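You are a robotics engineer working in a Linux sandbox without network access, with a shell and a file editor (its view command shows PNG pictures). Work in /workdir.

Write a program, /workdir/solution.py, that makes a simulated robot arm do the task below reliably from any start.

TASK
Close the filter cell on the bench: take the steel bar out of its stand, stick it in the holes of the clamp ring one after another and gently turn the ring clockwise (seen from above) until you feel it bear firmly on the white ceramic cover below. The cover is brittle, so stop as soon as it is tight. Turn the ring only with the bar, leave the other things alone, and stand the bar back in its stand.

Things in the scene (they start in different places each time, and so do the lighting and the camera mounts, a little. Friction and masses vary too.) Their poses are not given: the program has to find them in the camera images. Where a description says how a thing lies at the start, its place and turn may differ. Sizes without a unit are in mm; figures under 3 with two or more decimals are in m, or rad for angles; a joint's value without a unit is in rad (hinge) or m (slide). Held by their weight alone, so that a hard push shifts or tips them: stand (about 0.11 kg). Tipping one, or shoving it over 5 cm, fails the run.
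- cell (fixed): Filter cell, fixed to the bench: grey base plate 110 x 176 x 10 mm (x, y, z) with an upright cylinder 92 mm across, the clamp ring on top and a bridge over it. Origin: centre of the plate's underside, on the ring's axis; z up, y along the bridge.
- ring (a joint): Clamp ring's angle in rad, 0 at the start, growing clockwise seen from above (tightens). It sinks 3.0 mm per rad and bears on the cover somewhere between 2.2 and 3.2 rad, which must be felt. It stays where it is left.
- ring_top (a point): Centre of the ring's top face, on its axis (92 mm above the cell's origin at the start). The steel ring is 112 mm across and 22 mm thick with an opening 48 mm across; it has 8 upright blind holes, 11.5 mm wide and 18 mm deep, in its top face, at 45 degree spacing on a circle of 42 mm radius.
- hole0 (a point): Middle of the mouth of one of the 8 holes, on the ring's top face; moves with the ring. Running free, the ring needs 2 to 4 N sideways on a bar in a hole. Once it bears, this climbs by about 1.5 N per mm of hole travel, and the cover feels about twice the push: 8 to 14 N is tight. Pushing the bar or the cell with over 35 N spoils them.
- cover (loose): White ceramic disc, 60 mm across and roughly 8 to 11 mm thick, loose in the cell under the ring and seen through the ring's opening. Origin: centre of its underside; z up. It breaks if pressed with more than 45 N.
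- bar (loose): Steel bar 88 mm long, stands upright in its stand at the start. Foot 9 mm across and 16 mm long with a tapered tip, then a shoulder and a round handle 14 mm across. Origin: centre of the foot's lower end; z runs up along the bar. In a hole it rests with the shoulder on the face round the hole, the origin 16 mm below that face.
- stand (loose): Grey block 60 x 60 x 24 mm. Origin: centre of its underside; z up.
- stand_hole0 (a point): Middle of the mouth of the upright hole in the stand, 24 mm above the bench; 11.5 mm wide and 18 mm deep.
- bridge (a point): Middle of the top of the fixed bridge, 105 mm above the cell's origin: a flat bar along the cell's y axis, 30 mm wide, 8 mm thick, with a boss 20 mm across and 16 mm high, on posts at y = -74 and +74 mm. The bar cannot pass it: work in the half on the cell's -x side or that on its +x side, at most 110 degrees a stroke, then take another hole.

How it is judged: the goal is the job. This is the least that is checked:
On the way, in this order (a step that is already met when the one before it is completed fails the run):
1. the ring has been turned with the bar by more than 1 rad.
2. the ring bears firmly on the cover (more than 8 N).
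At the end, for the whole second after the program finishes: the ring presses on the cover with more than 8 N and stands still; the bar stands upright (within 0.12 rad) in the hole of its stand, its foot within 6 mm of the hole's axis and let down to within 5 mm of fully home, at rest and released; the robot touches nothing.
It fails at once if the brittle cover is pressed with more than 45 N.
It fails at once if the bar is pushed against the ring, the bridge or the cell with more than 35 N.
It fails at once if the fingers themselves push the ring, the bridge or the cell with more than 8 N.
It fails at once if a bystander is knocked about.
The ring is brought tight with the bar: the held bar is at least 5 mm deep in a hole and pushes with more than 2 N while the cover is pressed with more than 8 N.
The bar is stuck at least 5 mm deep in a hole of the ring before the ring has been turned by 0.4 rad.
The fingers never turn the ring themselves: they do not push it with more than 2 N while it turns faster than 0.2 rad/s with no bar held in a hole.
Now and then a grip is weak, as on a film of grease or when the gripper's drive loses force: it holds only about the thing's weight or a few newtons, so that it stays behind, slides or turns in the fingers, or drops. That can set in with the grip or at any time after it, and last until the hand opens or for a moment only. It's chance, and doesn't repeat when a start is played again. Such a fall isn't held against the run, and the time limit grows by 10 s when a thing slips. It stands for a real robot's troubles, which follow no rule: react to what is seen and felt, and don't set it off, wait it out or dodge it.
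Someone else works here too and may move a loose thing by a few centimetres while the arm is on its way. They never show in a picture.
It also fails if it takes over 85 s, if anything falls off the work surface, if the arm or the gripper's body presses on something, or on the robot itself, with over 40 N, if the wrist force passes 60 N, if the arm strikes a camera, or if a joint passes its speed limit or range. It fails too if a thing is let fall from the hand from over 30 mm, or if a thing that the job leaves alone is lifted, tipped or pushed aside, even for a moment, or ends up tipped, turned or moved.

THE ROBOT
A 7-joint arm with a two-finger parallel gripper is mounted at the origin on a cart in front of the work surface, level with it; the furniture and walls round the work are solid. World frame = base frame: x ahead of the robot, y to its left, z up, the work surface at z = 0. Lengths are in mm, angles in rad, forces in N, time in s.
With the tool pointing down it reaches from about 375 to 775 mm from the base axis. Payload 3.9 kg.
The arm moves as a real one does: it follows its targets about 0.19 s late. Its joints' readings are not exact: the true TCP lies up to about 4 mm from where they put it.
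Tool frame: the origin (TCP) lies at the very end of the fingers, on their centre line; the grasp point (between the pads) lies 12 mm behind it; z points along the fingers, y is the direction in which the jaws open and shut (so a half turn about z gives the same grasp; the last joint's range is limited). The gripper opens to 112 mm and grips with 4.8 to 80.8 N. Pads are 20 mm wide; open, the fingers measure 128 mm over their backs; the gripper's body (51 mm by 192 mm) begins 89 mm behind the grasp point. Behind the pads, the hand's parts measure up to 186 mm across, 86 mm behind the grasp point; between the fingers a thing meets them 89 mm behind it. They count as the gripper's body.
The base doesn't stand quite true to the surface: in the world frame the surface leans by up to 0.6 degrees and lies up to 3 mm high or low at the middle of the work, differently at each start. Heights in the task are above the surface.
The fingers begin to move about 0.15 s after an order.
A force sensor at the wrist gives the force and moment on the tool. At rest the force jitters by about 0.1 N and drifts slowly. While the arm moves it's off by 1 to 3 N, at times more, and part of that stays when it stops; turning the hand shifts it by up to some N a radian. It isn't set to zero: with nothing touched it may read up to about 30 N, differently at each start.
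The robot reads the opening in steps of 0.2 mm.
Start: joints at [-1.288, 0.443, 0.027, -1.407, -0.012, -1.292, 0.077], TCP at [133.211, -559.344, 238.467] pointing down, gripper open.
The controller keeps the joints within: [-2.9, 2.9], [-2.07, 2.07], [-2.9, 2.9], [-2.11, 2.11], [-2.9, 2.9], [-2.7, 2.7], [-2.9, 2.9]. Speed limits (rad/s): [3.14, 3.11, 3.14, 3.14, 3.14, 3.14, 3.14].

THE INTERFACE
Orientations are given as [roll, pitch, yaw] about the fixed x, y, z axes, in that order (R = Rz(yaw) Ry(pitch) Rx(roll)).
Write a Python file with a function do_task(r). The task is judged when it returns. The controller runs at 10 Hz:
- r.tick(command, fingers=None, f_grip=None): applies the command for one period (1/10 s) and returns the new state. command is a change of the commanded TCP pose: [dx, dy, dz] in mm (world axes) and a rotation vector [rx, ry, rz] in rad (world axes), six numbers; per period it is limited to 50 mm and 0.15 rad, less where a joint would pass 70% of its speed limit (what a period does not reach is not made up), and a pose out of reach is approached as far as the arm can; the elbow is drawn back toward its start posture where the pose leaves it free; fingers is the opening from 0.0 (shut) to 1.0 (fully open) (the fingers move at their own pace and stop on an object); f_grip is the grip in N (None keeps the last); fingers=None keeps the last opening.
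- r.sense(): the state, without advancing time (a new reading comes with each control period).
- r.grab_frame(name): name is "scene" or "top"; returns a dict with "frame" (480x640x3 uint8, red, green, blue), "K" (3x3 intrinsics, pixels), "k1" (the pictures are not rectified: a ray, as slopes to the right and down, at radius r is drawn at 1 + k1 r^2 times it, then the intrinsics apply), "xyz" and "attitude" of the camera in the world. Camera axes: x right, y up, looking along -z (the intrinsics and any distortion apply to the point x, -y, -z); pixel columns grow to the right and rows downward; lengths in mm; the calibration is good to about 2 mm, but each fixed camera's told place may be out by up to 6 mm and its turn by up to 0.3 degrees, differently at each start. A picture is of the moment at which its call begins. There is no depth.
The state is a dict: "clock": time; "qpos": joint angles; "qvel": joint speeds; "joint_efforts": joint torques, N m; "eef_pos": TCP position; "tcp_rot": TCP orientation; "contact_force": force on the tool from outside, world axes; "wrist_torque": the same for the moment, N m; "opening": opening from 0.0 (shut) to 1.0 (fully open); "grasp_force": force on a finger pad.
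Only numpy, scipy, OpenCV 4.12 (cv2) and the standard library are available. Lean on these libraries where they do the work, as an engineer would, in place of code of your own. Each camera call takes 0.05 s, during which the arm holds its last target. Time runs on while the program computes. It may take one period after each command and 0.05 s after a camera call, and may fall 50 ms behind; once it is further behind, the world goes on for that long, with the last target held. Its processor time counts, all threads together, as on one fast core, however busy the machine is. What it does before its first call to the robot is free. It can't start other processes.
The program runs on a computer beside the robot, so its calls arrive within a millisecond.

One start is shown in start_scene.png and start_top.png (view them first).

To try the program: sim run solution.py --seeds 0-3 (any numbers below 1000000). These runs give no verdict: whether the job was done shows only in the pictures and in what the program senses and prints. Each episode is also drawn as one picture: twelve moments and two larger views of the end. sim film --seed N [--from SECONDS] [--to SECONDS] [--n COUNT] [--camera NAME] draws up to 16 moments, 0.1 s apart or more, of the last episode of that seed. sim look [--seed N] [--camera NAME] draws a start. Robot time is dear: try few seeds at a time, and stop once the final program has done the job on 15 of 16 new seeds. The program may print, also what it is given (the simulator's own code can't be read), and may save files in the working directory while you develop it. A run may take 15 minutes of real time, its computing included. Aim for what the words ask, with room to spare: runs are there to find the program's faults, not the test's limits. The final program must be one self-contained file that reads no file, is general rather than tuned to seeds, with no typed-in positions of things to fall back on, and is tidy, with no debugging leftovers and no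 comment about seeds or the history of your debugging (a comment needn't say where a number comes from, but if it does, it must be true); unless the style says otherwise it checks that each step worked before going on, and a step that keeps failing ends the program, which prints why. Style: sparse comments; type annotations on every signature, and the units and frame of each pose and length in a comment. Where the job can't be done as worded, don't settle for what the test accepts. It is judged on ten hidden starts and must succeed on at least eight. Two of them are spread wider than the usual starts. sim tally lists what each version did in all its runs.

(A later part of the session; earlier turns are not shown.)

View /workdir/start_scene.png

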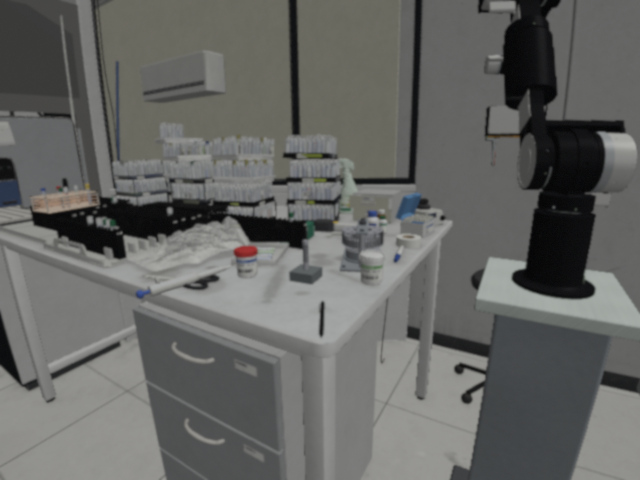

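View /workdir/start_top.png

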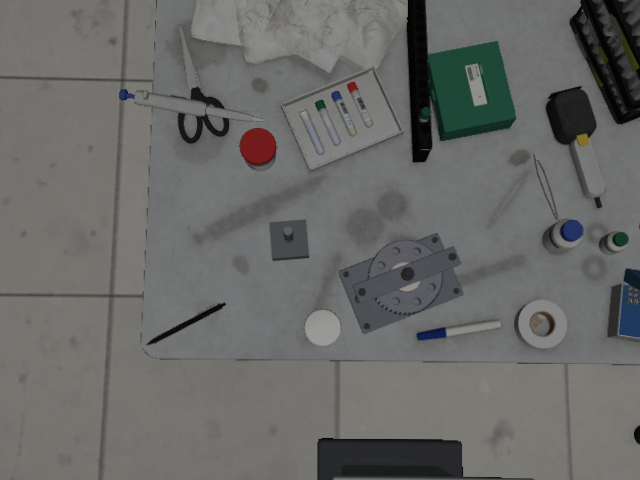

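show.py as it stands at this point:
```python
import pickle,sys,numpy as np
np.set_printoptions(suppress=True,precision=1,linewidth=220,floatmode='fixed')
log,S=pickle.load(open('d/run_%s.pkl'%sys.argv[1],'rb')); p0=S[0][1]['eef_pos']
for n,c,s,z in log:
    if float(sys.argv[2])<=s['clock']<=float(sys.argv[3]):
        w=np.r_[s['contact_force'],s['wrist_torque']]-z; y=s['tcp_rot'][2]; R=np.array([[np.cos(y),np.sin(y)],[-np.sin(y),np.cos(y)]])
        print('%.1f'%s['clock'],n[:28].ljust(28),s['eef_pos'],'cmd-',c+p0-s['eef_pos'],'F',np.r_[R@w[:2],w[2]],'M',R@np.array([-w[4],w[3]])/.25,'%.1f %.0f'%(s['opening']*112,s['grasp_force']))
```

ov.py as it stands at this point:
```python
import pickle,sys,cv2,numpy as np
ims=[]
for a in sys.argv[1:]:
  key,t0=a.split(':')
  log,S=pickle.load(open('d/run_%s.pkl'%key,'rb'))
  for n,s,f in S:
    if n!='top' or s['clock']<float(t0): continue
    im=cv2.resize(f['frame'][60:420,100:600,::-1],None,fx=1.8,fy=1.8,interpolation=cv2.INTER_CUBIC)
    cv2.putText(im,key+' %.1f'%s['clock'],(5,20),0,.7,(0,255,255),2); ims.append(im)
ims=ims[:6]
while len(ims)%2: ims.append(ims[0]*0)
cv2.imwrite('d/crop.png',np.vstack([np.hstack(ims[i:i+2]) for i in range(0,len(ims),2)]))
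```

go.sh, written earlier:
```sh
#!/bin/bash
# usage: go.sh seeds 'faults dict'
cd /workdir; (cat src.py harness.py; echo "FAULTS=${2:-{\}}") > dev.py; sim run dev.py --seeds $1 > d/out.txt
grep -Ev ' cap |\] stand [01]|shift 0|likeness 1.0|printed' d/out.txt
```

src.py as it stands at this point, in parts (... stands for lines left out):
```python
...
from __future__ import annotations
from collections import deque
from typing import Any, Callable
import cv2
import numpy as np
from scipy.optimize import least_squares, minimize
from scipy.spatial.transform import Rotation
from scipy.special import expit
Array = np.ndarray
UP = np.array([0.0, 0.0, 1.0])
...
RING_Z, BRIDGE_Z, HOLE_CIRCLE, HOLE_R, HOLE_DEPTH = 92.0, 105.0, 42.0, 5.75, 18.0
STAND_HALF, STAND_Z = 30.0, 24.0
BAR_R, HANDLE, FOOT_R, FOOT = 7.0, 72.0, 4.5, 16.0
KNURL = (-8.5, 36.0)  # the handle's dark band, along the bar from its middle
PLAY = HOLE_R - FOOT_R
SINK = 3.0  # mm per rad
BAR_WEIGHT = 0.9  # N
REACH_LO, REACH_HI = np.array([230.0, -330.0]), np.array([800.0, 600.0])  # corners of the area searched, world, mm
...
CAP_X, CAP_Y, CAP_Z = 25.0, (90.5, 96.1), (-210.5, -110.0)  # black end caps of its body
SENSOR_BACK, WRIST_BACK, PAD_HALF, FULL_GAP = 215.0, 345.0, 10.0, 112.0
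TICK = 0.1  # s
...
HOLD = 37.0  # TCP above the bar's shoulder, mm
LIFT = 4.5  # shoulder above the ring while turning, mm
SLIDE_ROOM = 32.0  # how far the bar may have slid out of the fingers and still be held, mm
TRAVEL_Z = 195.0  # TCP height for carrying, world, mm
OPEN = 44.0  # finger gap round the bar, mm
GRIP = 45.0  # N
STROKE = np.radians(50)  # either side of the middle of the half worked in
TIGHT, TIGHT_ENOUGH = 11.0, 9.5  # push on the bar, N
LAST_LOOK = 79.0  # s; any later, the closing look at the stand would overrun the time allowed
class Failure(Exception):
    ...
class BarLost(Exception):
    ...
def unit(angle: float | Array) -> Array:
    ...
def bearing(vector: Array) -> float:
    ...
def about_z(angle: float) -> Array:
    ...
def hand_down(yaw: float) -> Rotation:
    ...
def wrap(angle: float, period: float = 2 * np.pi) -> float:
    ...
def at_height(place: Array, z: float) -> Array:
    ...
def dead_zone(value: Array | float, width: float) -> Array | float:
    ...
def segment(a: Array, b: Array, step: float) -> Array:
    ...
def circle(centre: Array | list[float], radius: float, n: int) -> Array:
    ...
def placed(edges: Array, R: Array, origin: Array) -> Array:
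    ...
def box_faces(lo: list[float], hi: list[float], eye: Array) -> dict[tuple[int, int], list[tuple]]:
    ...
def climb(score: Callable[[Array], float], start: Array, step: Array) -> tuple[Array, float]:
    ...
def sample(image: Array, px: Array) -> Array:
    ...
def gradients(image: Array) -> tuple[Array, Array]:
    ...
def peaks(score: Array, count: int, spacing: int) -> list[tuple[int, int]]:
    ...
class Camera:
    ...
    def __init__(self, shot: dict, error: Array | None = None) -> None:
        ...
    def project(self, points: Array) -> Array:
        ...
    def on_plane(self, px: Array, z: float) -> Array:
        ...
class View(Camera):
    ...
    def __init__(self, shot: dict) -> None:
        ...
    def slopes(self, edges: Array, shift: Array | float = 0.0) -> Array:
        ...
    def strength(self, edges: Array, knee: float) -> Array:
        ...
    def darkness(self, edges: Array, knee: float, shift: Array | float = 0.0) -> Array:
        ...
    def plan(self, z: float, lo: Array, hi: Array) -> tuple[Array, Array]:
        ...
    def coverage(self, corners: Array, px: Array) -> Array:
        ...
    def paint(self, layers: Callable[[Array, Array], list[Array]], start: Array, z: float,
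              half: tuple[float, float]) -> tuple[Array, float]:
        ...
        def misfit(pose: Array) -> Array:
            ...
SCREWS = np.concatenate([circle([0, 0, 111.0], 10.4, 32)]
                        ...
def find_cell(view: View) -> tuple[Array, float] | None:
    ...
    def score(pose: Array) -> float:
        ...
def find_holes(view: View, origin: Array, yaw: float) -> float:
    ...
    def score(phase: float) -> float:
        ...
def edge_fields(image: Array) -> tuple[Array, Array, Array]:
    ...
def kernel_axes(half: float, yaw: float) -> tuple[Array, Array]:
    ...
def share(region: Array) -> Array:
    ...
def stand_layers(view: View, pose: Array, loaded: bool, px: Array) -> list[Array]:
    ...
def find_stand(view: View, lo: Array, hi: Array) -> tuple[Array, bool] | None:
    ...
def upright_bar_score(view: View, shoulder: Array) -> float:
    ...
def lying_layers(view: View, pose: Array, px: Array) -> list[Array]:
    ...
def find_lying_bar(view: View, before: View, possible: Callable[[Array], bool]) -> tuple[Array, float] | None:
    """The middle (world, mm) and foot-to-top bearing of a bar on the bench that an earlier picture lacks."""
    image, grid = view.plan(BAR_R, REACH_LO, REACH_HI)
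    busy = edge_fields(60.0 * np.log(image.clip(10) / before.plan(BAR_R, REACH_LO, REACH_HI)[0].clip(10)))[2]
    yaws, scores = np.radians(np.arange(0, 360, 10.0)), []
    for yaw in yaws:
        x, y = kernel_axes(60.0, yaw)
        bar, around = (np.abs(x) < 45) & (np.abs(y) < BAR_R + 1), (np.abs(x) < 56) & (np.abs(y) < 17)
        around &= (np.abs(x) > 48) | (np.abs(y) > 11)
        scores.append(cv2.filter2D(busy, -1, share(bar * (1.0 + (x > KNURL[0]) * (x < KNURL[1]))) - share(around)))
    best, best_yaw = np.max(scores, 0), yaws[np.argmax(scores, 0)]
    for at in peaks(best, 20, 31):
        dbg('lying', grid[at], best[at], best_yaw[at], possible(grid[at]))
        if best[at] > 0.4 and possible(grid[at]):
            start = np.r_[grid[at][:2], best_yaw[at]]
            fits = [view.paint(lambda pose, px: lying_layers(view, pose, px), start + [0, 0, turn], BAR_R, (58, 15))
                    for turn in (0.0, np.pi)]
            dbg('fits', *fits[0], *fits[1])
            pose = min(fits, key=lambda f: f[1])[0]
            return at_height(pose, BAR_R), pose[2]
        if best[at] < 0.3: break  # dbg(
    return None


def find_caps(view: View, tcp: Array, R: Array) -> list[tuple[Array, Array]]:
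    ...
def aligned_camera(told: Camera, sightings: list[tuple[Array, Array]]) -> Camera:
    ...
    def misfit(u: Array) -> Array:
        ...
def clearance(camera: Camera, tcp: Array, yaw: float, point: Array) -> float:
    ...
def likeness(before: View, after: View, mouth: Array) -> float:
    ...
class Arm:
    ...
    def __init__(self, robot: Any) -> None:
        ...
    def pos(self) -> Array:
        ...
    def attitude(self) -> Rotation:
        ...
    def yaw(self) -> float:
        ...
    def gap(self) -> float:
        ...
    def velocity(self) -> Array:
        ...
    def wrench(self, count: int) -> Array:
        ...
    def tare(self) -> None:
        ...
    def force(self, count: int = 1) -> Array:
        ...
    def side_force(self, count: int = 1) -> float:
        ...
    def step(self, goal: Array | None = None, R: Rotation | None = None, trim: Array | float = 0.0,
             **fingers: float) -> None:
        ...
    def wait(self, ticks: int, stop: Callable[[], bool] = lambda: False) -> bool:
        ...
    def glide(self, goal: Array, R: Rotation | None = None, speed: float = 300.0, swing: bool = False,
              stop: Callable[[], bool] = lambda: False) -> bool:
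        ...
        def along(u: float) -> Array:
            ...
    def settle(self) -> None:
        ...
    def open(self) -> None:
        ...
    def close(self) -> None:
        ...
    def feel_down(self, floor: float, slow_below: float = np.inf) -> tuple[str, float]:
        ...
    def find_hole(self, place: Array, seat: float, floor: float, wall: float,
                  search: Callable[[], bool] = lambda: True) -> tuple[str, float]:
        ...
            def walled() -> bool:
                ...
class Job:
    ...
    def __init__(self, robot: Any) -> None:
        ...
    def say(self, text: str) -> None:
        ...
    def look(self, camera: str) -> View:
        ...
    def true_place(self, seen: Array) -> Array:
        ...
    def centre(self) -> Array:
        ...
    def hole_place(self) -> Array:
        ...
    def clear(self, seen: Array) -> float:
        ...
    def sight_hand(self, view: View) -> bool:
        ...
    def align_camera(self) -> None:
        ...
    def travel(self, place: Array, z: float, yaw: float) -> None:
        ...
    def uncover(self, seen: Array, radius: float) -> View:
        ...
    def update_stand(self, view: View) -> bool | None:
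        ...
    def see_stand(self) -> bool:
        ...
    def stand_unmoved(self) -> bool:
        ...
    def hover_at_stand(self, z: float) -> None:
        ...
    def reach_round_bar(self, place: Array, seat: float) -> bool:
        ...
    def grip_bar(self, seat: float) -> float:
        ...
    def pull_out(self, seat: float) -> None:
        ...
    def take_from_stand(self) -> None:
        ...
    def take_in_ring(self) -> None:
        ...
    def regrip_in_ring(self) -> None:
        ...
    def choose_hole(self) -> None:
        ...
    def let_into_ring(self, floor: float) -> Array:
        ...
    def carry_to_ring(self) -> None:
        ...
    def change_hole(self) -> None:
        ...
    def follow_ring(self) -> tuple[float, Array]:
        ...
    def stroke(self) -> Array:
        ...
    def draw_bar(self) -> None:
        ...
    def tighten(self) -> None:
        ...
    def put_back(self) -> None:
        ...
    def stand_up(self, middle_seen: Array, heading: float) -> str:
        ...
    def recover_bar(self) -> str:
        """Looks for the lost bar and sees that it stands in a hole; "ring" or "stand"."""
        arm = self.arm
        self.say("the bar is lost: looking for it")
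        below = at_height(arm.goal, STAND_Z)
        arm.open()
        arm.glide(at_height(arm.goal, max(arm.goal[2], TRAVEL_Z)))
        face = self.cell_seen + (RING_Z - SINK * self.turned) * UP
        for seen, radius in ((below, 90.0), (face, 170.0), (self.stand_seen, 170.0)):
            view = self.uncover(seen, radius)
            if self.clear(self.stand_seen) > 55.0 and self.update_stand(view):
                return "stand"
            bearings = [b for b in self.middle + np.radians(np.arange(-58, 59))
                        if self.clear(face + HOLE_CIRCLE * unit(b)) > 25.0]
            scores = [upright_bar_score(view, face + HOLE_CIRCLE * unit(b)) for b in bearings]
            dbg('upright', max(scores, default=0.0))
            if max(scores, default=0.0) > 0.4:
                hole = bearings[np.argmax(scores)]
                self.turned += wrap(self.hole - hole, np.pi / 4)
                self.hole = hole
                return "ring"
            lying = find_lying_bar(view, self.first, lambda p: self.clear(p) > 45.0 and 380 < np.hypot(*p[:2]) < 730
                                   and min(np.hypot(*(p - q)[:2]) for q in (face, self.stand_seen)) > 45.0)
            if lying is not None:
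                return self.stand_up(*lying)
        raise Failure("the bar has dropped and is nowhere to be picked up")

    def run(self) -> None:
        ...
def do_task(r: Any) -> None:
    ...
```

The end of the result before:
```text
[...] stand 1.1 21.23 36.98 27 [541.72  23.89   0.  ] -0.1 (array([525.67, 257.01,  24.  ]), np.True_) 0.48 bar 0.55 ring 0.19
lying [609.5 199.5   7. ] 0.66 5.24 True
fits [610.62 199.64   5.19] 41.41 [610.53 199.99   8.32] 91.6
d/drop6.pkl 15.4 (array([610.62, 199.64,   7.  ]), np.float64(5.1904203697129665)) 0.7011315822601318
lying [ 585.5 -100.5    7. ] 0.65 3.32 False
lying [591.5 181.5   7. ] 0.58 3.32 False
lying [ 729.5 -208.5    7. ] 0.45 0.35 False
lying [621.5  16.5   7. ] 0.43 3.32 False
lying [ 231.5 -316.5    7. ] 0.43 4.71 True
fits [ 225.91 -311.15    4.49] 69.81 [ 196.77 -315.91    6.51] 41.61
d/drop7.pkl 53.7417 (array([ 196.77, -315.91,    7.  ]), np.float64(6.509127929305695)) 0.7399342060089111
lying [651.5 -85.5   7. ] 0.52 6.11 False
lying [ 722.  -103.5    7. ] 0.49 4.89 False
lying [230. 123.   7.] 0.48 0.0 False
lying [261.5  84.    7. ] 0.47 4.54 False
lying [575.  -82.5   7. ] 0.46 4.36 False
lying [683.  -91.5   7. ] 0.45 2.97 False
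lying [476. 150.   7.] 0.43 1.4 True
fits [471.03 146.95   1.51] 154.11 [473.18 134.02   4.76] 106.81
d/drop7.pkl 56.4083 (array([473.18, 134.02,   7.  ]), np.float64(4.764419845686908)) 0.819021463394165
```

```bash
cd /workdir; python3 - <<'E'
s=open('src.py').read()
s=s.replace("if best[at] > 0.4 and possible(grid[at]):","if best[at] > 0.5 and np.all(np.abs(view.project(grid[at]) - view.K[:2, 2]) < view.K[:2, 2] - 45) and possible(grid[at]):")
s=s.replace("""                                   and min(np.hypot(*(p - q)[:2]) for q in (face, self.stand_seen)) > 45.0)""","""                                   and np.hypot(*(p - face)[:2]) > 80.0 and np.hypot(*(p - self.stand_seen)[:2]) > 35.0)""")
s=s.replace("        dbg('lying', grid[at]","        if possible(grid[at]): dbg('lying', grid[at]")
open('src.py','w').write(s)
E
./go.sh 0-3 '{"275018":("carry_to_ring travel",12,18,5),"285951":("carry_to_ring travel",11,18,5),"258356":("carry_to_ring travel",13,18,5),"262210":("put_back hover_at_stand",10,18,5)}'
```

```text
seed 0: ran (75.63 s, 1.62 s of it while the program computed)
  peaks (forces smoothed over 0.04 s; joint_speed as a share of its limit): {'wrist_N': 16.66, 'joint_speed': 0.41}
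     11.0 s  the grip is weak: gripping again
     14.3 s  bar taken from its stand
          FAULT ('carry_to_ring travel', 12, 18, 5) 15.3917 [568. 384. 196.]
     16.1 s  the bar is lost: looking for it
          [18.7] upright 0.22
          [18.7] lying [597.5 258.    7. ] 0.73 4.89 True
          [18.7] fits [597.61 258.79   4.91] 84.2 [599.19 250.23   8.06] 118.69
          [27.7] bench firm 4.2 [-0.19  0.92  0.4  -1.45  0.56 -1.   -2.04]
          [33.9] tilt fix [-0.29  0.41 -0.  ] [ 0.6   0.69 -0.21 -1.63 -0.59 -1.27 -0.83]
          [37.0] feel firm 1.57 [-0.13 -0.45]
     39.0 s  the fallen bar stands again
          [47.2] stroke 1.61 3.74 42.11 False [-2.84 -2.44  2.28]
          [48.6] check firm 0.23
     49.5 s  ring at 1.67 rad, last push 4.6 N
          [54.6] feel nothing 4.31 [-0.69  0.04]
          [59.0] stroke 2.65 11.18 43.88 False [-7.68 -8.87  5.84]
          [61.1] check firm -0.02
     62.0 s  ring at 2.67 rad, last push 12.6 N
          [70.9] feel firm 2.76 [-0.07 -0.1 ]
     74.1 s  done: the ring is tight and the bar is back in its stand
    log 275018
seed 1: stopped at 21.18 s: the arm or the gripper's body pressed on something with over 40 N (gripper body/arm wrist3 on cell_c21) (21.18 s, 1.32 s of it while the program computed)
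  peaks (forces smoothed over 0.04 s; joint_speed as a share of its limit): {'wrist_N': 40.24, 'joint_speed': 0.54}
     10.8 s  bar taken from its stand
          FAULT ('carry_to_ring travel', 11, 18, 5) 11.825 [535. 325. 194.]
     12.5 s  the bar is lost: looking for it
          [15.2] upright 0.23
          [15.2] lying [575.  220.5   7. ] 0.73 5.24 True
          [15.2] fits [575.2  221.11   5.18] 30.74 [575.86 219.82   8.31] 96.44
    log 285951
seed 2: ran (25.62 s, 1.27 s of it while the program computed)
  peaks (forces smoothed over 0.04 s; joint_speed as a share of its limit): {'wrist_N': 12.44, 'joint_speed': 0.33}
     10.9 s  bar taken from its stand
          FAULT ('carry_to_ring travel', 13, 18, 5) 12.1333 [548. 285. 197.]
     12.8 s  the bar is lost: looking for it
          [15.2] upright 0.13
          [15.2] lying [582.5 139.5   7. ] 0.7 4.89 True
          [15.2] fits [581.73 140.44   4.91] 53.37 [581.91 139.59   8.04] 99.16
          [24.3] bench firm 9.43 [-0.36  0.9   0.37 -1.46  0.51 -1.12 -2.16]
    stopped: the fingers do not get down round the fallen bar
    log 258356
seed 3: ran (70.84 s, 1.69 s of it while the program computed)
  peaks (forces smoothed over 0.04 s; joint_speed as a share of its limit): {'wrist_N': 15.57, 'joint_speed': 0.43}
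     11.4 s  bar taken from its stand
          [19.5] feel firm -0.67 [ 0.2  -0.18]
          [23.3] stroke 1.63 1.83 41.03 False [ 1.96  0.01 -0.14]
          [24.5] check firm -0.54
     25.4 s  ring at 1.63 rad, last push 2.1 N
          [30.5] feel nothing 4.45 [-0.51 -0.45]
          [34.8] stroke 2.82 11.08 41.77 False [ 7.74  7.96 -1.68]
          [36.9] check firm 0.11
     37.8 s  ring at 2.85 rad, last push 11.9 N
          FAULT ('put_back hover_at_stand', 10, 18, 5) 39.9583 [595.  43. 201.]
     40.7 s  the bar is lost: looking for it
          [43.1] upright 0.2
          [43.1] lying [596. 195.   7.] 0.71 1.75 True
          [43.1] fits [596.26 193.75   1.66] 51.16 [596.05 195.51   4.81] 99.04
          [51.5] bench firm -0.68 [ 0.64  0.95 -0.07 -1.31 -0.36 -1.13 -0.86]
          [60.3] tilt fix [-0.69  0.49 -0.  ] [ 1.26  1.23 -0.38 -1.12 -0.64 -1.44  2.28]
          [63.9] feel firm -2.14 [0.39 0.38]
     66.2 s  the fallen bar stands again
     69.3 s  done: the ring is tight and the bar is back in its stand
    log 262210
seed 0 drawn, picture: /workdir/pics/film_52_0.png
seed 1 drawn, picture: /workdir/pics/film_52_1.png
seed 2 drawn, picture: /workdir/pics/film_52_2.png
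seed 3 drawn, picture: /workdir/pics/film_52_3.png
4 run
```

```bash
cd /workdir; python3 show.py 275018 9.5 13.5; python3 show.py 258356 21.5 25; python3 ov.py 258356:14 285951:14
```

View /workdir/pics/film_52_2.png

View /workdir/d/crop.png

```text
9.6 wait<grip_bar<take_from_stan [565.0 390.8  61.4] cmd- [ 0.2  0.6 -0.4] F [ 0.0 -0.4 -0.2] M [ 0.0 -0.0] 44.0 0
9.7 close<grip_bar<take_from_sta [565.1 391.0  61.5] cmd- [ 0.2  0.4 -0.5] F [-0.1 -0.1 -0.2] M [-0.0  0.0] 44.0 0
9.8 wait<close<grip_bar          [565.2 391.0  61.5] cmd- [ 0.1  0.4 -0.5] F [-0.3  0.0 -0.3] M [-0.1 -0.1] 41.2 0
9.9 wait<close<grip_bar          [565.2 391.0  61.6] cmd- [ 0.0  0.4 -0.6] F [-0.5 -0.1 -0.2] M [-0.1  0.0] 30.5 0
10.0 wait<close<grip_bar          [565.3 391.0  61.6] cmd- [-0.0  0.4 -0.6] F [-0.3 -0.1 -0.1] M [-0.1 -0.0] 18.2 0
10.1 wait<close<grip_bar          [565.2 391.1  61.6] cmd- [ 0.1  0.3 -0.6] F [-0.5  0.1  0.2] M [-0.3  0.2] 13.0 45
10.2 wait<close<grip_bar          [565.2 391.1  61.6] cmd- [ 0.0  0.3 -0.6] F [-0.2  0.2  0.2] M [-0.3  0.2] 13.0 45
10.3 feel_down<grip_bar<take_from [565.2 391.1  61.6] cmd- [ 0.0  0.3 -1.5] F [-0.4  0.1  1.2] M [-0.1  0.4] 13.5 17
10.4 feel_down<grip_bar<take_from [565.2 391.1  61.4] cmd- [ 0.0  0.3 -2.2] F [-0.4  0.5  2.1] M [-0.2  0.5] 13.5 16
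10.5 feel_down<grip_bar<take_from [565.4 391.2  60.8] cmd- [-0.1  0.2 -2.0] F [-0.2  0.4  2.1] M [-0.1  0.6] 13.5 16
10.6 feel_down<grip_bar<take_from [565.4 391.2  60.1] cmd- [-0.1  0.2 -1.7] F [0.1 0.6 2.3] M [-0.0  0.6] 13.5 16
10.7 feel_down<grip_bar<take_from [565.3 391.2  59.5] cmd- [-0.1  0.2 -1.5] F [0.1 0.4 2.5] M [0.0 0.6] 13.5 16
10.8 feel_down<grip_bar<take_from [565.3 391.2  59.0] cmd- [-0.0  0.3 -1.4] F [-0.4  0.7  2.3] M [0.0 0.7] 13.5 16
10.9 feel_down<grip_bar<take_from [565.3 391.1  58.6] cmd- [-0.0  0.3 -1.4] F [-0.0  0.6  2.5] M [0.0 0.7] 13.5 16
11.0 feel_down<grip_bar<take_from [565.2 391.1  58.2] cmd- [ 0.0  0.4 -0.6] F [0.1 0.8 2.0] M [0.1 0.6] 13.5 16
11.1 open<grip_bar<take_from_stan [565.1 390.9  58.0] cmd- [ 0.1  0.5 -0.4] F [0.2 0.5 2.0] M [0.2 0.5] 13.5 16
11.2 wait<open<grip_bar           [565.2 390.8  58.0] cmd- [ 0.1  0.6 -0.4] F [-0.2  0.3  0.7] M [-0.0  0.0] 16.3 0
11.3 wait<open<grip_bar           [565.4 390.8  58.1] cmd- [-0.1  0.6 -0.4] F [-0.3  0.2  0.5] M [-0.1 -0.0] 27.0 0
11.4 wait<open<grip_bar           [565.4 390.9  58.1] cmd- [-0.1  0.5 -0.5] F [-0.3  0.2  0.7] M [-0.1  0.0] 39.3 0
11.5 glide<grip_bar<take_from_sta [565.4 391.0  58.2] cmd- [-0.1  0.4  1.1] F [-0.3  0.3  0.4] M [-0.0  0.0] 43.3 0
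11.6 glide<grip_bar<take_from_sta [565.6 391.3  58.5] cmd- [-0.4  0.1  2.5] F [-0.1  0.3  0.8] M [-0.1  0.0] 44.0 0
11.7 wait<settle<grip_bar         [566.0 391.8  59.0] cmd- [-0.8 -0.4  2.0] F [-0.3  0.1  1.0] M [-0.1 -0.0] 44.0 0
11.8 wait<settle<grip_bar         [565.7 391.5  59.4] cmd- [-0.5 -0.1  1.6] F [-0.1 -0.1  0.5] M [-0.0  0.0] 44.0 0
11.9 wait<settle<grip_bar         [565.3 391.2  59.5] cmd- [-0.1  0.2  1.5] F [-0.0 -0.5  0.4] M [-0.0 -0.1] 44.0 0
12.0 wait<settle<grip_bar         [565.1 391.0  59.7] cmd- [0.1 0.4 1.3] F [ 0.2 -0.2  0.7] M [-0.0  0.0] 44.0 0
12.1 wait<grip_bar<take_from_stan [565.0 390.9  59.8] cmd- [0.2 0.5 1.2] F [ 0.3 -0.3  0.7] M [-0.0 -0.0] 44.0 0
12.2 close<grip_bar<take_from_sta [564.9 390.9  59.9] cmd- [0.3 0.6 1.1] F [-0.1  0.1 -0.1] M [ 0.0 -0.0] 44.0 0
12.3 wait<close<grip_bar          [564.9 390.8  60.0] cmd- [0.3 0.6 1.0] F [-0.1  0.3 -0.0] M [0.0 0.0] 41.2 0
12.4 wait<close<grip_bar          [564.9 390.8  60.1] cmd- [0.3 0.6 0.9] F [-0.0  0.3  0.0] M [ 0.0 -0.0] 30.5 0
12.5 wait<close<grip_bar          [564.9 390.8  60.2] cmd- [0.3 0.6 0.8] F [0.1 0.4 0.1] M [ 0.0 -0.0] 18.2 0
12.6 wait<close<grip_bar          [564.9 390.8  60.2] cmd- [0.3 0.6 0.8] F [ 0.1  0.4 -0.8] M [ 0.1 -0.0] 13.0 45
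12.7 wait<close<grip_bar          [565.0 390.9  60.7] cmd- [0.3 0.5 0.3] F [-0.2  0.3 -0.9] M [0.0 0.0] 13.0 45
12.8 feel_down<grip_bar<take_from [565.1 390.9  61.3] cmd- [ 0.2  0.5 -1.2] F [0.2 0.4 0.1] M [0.0 0.0] 13.0 45
12.9 feel_down<grip_bar<take_from [565.0 390.9  61.3] cmd- [ 0.2  0.6 -2.1] F [0.0 0.3 0.2] M [0.0 0.0] 13.0 45
13.0 feel_down<grip_bar<take_from [565.0 390.8  61.4] cmd- [ 0.3  0.7 -3.1] F [0.0 0.1 0.3] M [ 0.0 -0.0] 13.0 45
13.1 feel_down<grip_bar<take_from [565.0 390.7  61.4] cmd- [ 0.3  0.9 -4.0] F [0.1 0.3 0.1] M [ 0.1 -0.0] 13.0 45
13.2 feel_down<grip_bar<take_from [565.1 390.9  61.4] cmd- [ 0.1  0.7 -4.9] F [0.1 0.3 0.2] M [-0.0  0.0] 13.0 45
13.3 feel_down<grip_bar<take_from [565.9 391.5  61.4] cmd- [-0.6  0.2 -5.8] F [-1.2  0.5  0.1] M [-1.0  0.3] 13.0 45
13.4 feel_down<grip_bar<take_from [566.3 391.9  61.3] cmd- [-1.1 -0.2 -6.6] F [-1.4  0.5  1.2] M [-1.3  0.4] 13.0 45
13.5 feel_down<grip_bar<take_from [566.5 391.9  60.0] cmd- [-1.3 -0.3 -6.2] F [-2.7  2.7 16.0] M [-2.3  2.0] 13.0 45
21.5 wait<stand_up<recover_bar    [579.1 130.7  42.7] cmd- [ 0.0 -0.0 -3.7] F [ 0.0 -0.4 -0.2] M [-0.1  0.0] 26.0 0
21.6 wait<stand_up<recover_bar    [579.1 130.5  40.8] cmd- [ 0.1  0.1 -1.7] F [ 0.2 -0.0 -0.0] M [-0.0 -0.0] 26.0 0
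21.7 wait<stand_up<recover_bar    [579.0 130.3  40.1] cmd- [ 0.2  0.3 -1.1] F [-0.2  0.0  0.7] M [ 0.0 -0.0] 26.0 0
21.8 feel_down<stand_up<recover_b [578.9 130.1  39.8] cmd- [ 0.3  0.5 -2.1] F [-0.1 -0.3  0.2] M [ 0.1 -0.0] 26.0 0
21.9 feel_down<stand_up<recover_b [578.7 130.0  39.0] cmd- [ 0.4  0.7 -2.7] F [-0.5 -0.3  0.4] M [ 0.1 -0.0] 26.0 0
22.0 feel_down<stand_up<recover_b [578.5 129.9  37.6] cmd- [ 0.7  0.8 -2.8] F [-0.8 -0.3  0.2] M [0.0 0.0] 26.0 0
22.1 feel_down<stand_up<recover_b [578.3 129.9  36.1] cmd- [ 0.9  0.9 -2.6] F [-0.1 -0.2  0.4] M [0.0 0.0] 26.0 0
22.2 feel_down<stand_up<recover_b [578.1 129.8  34.6] cmd- [ 1.2  1.0 -2.5] F [ 0.2 -0.4  0.2] M [ 0.0 -0.0] 26.0 0
22.3 feel_down<stand_up<recover_b [578.1 130.1  33.2] cmd- [ 1.3  0.8 -2.5] F [ 0.1 -0.1  0.1] M [ 0.0 -0.0] 26.0 0
22.4 feel_down<stand_up<recover_b [578.0 130.5  31.9] cmd- [ 1.5  0.5 -2.6] F [-0.3 -0.1  0.2] M [ 0.0 -0.0] 26.0 0
22.5 feel_down<stand_up<recover_b [577.9 130.7  30.5] cmd- [ 1.7  0.3 -2.7] F [-0.2  0.0 -0.2] M [0.0 0.0] 26.0 0
22.6 feel_down<stand_up<recover_b [578.1 130.8  29.2] cmd- [ 1.6  0.2 -2.7] F [-0.4  0.1  0.1] M [ 0.0 -0.0] 26.0 0
22.7 feel_down<stand_up<recover_b [578.9 130.7  28.0] cmd- [ 0.9  0.3 -3.0] F [ 0.1 -0.1  0.1] M [ 0.1 -0.0] 26.0 0
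22.8 feel_down<stand_up<recover_b [579.3 130.7  26.8] cmd- [ 0.5  0.3 -3.1] F [ 0.0 -0.2  0.5] M [ 0.0 -0.0] 26.0 0
22.9 feel_down<stand_up<recover_b [579.5 130.6  25.4] cmd- [ 0.3  0.3 -3.1] F [ 0.1 -0.1  0.3] M [-0.0 -0.0] 26.0 0
23.0 feel_down<stand_up<recover_b [579.7 130.6  24.0] cmd- [ 0.1  0.3 -3.2] F [0.2 0.0 0.5] M [ 0.0 -0.0] 26.0 0
23.1 feel_down<stand_up<recover_b [579.7 130.6  22.7] cmd- [ 0.1  0.4 -3.2] F [-0.1  0.3  0.3] M [ 0.0 -0.0] 26.0 0
23.2 feel_down<stand_up<recover_b [579.7 130.6  21.3] cmd- [-0.0  0.3 -3.2] F [ 0.1 -0.2  0.3] M [ 0.0 -0.0] 26.0 0
23.3 feel_down<stand_up<recover_b [579.7 130.6  19.9] cmd- [-0.0  0.4 -3.2] F [0.1 0.1 0.3] M [ 0.0 -0.0] 26.0 0
23.4 feel_down<stand_up<recover_b [579.7 130.6  18.5] cmd- [-0.1  0.4 -3.2] F [0.4 0.1 0.8] M [ 0.2 -0.2] 26.0 0
23.5 feel_down<stand_up<recover_b [579.7 131.2  17.6] cmd- [-0.1 -0.2 -3.7] F [1.7 0.6 4.4] M [ 1.4 -0.9] 26.0 0
23.6 feel_down<stand_up<recover_b [579.7 131.7  16.9] cmd- [-0.0 -0.8 -0.3] F [2.8 0.3 7.0] M [ 2.4 -1.5] 26.0 0
23.7 feel_down<stand_up<recover_b [579.7 131.9  16.8] cmd- [ 0.2 -1.2 -0.6] F [2.6 0.2 4.1] M [ 1.7 -0.9] 26.0 0
23.8 feel_down<stand_up<recover_b [579.6 131.8  16.7] cmd- [ 0.4 -1.1 -0.9] F [4.9 0.4 5.1] M [ 2.7 -1.2] 26.0 0
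23.9 feel_down<stand_up<recover_b [579.7 131.7  16.6] cmd- [ 0.4 -1.0 -1.2] F [5.8 1.4 5.2] M [ 3.0 -0.8] 26.0 0
24.0 feel_down<stand_up<recover_b [579.8 131.7  16.6] cmd- [ 0.4 -1.0 -1.6] F [6.2 2.0 5.2] M [ 3.2 -0.5] 26.0 0
24.1 feel_down<stand_up<recover_b [579.8 131.7  16.6] cmd- [ 0.4 -1.0 -2.0] F [6.5 2.6 5.4] M [ 3.3 -0.4] 26.0 0
24.2 feel_down<stand_up<recover_b [580.0 131.9  16.5] cmd- [ 0.2 -1.2 -2.3] F [6.2 4.0 9.8] M [ 4.1 -0.9] 26.0 0
24.3 feel_down<stand_up<recover_b [580.1 131.9  16.4] cmd- [ 0.0 -1.2  0.1] F [6.2 3.8 9.5] M [ 4.1 -1.0] 26.0 0
```

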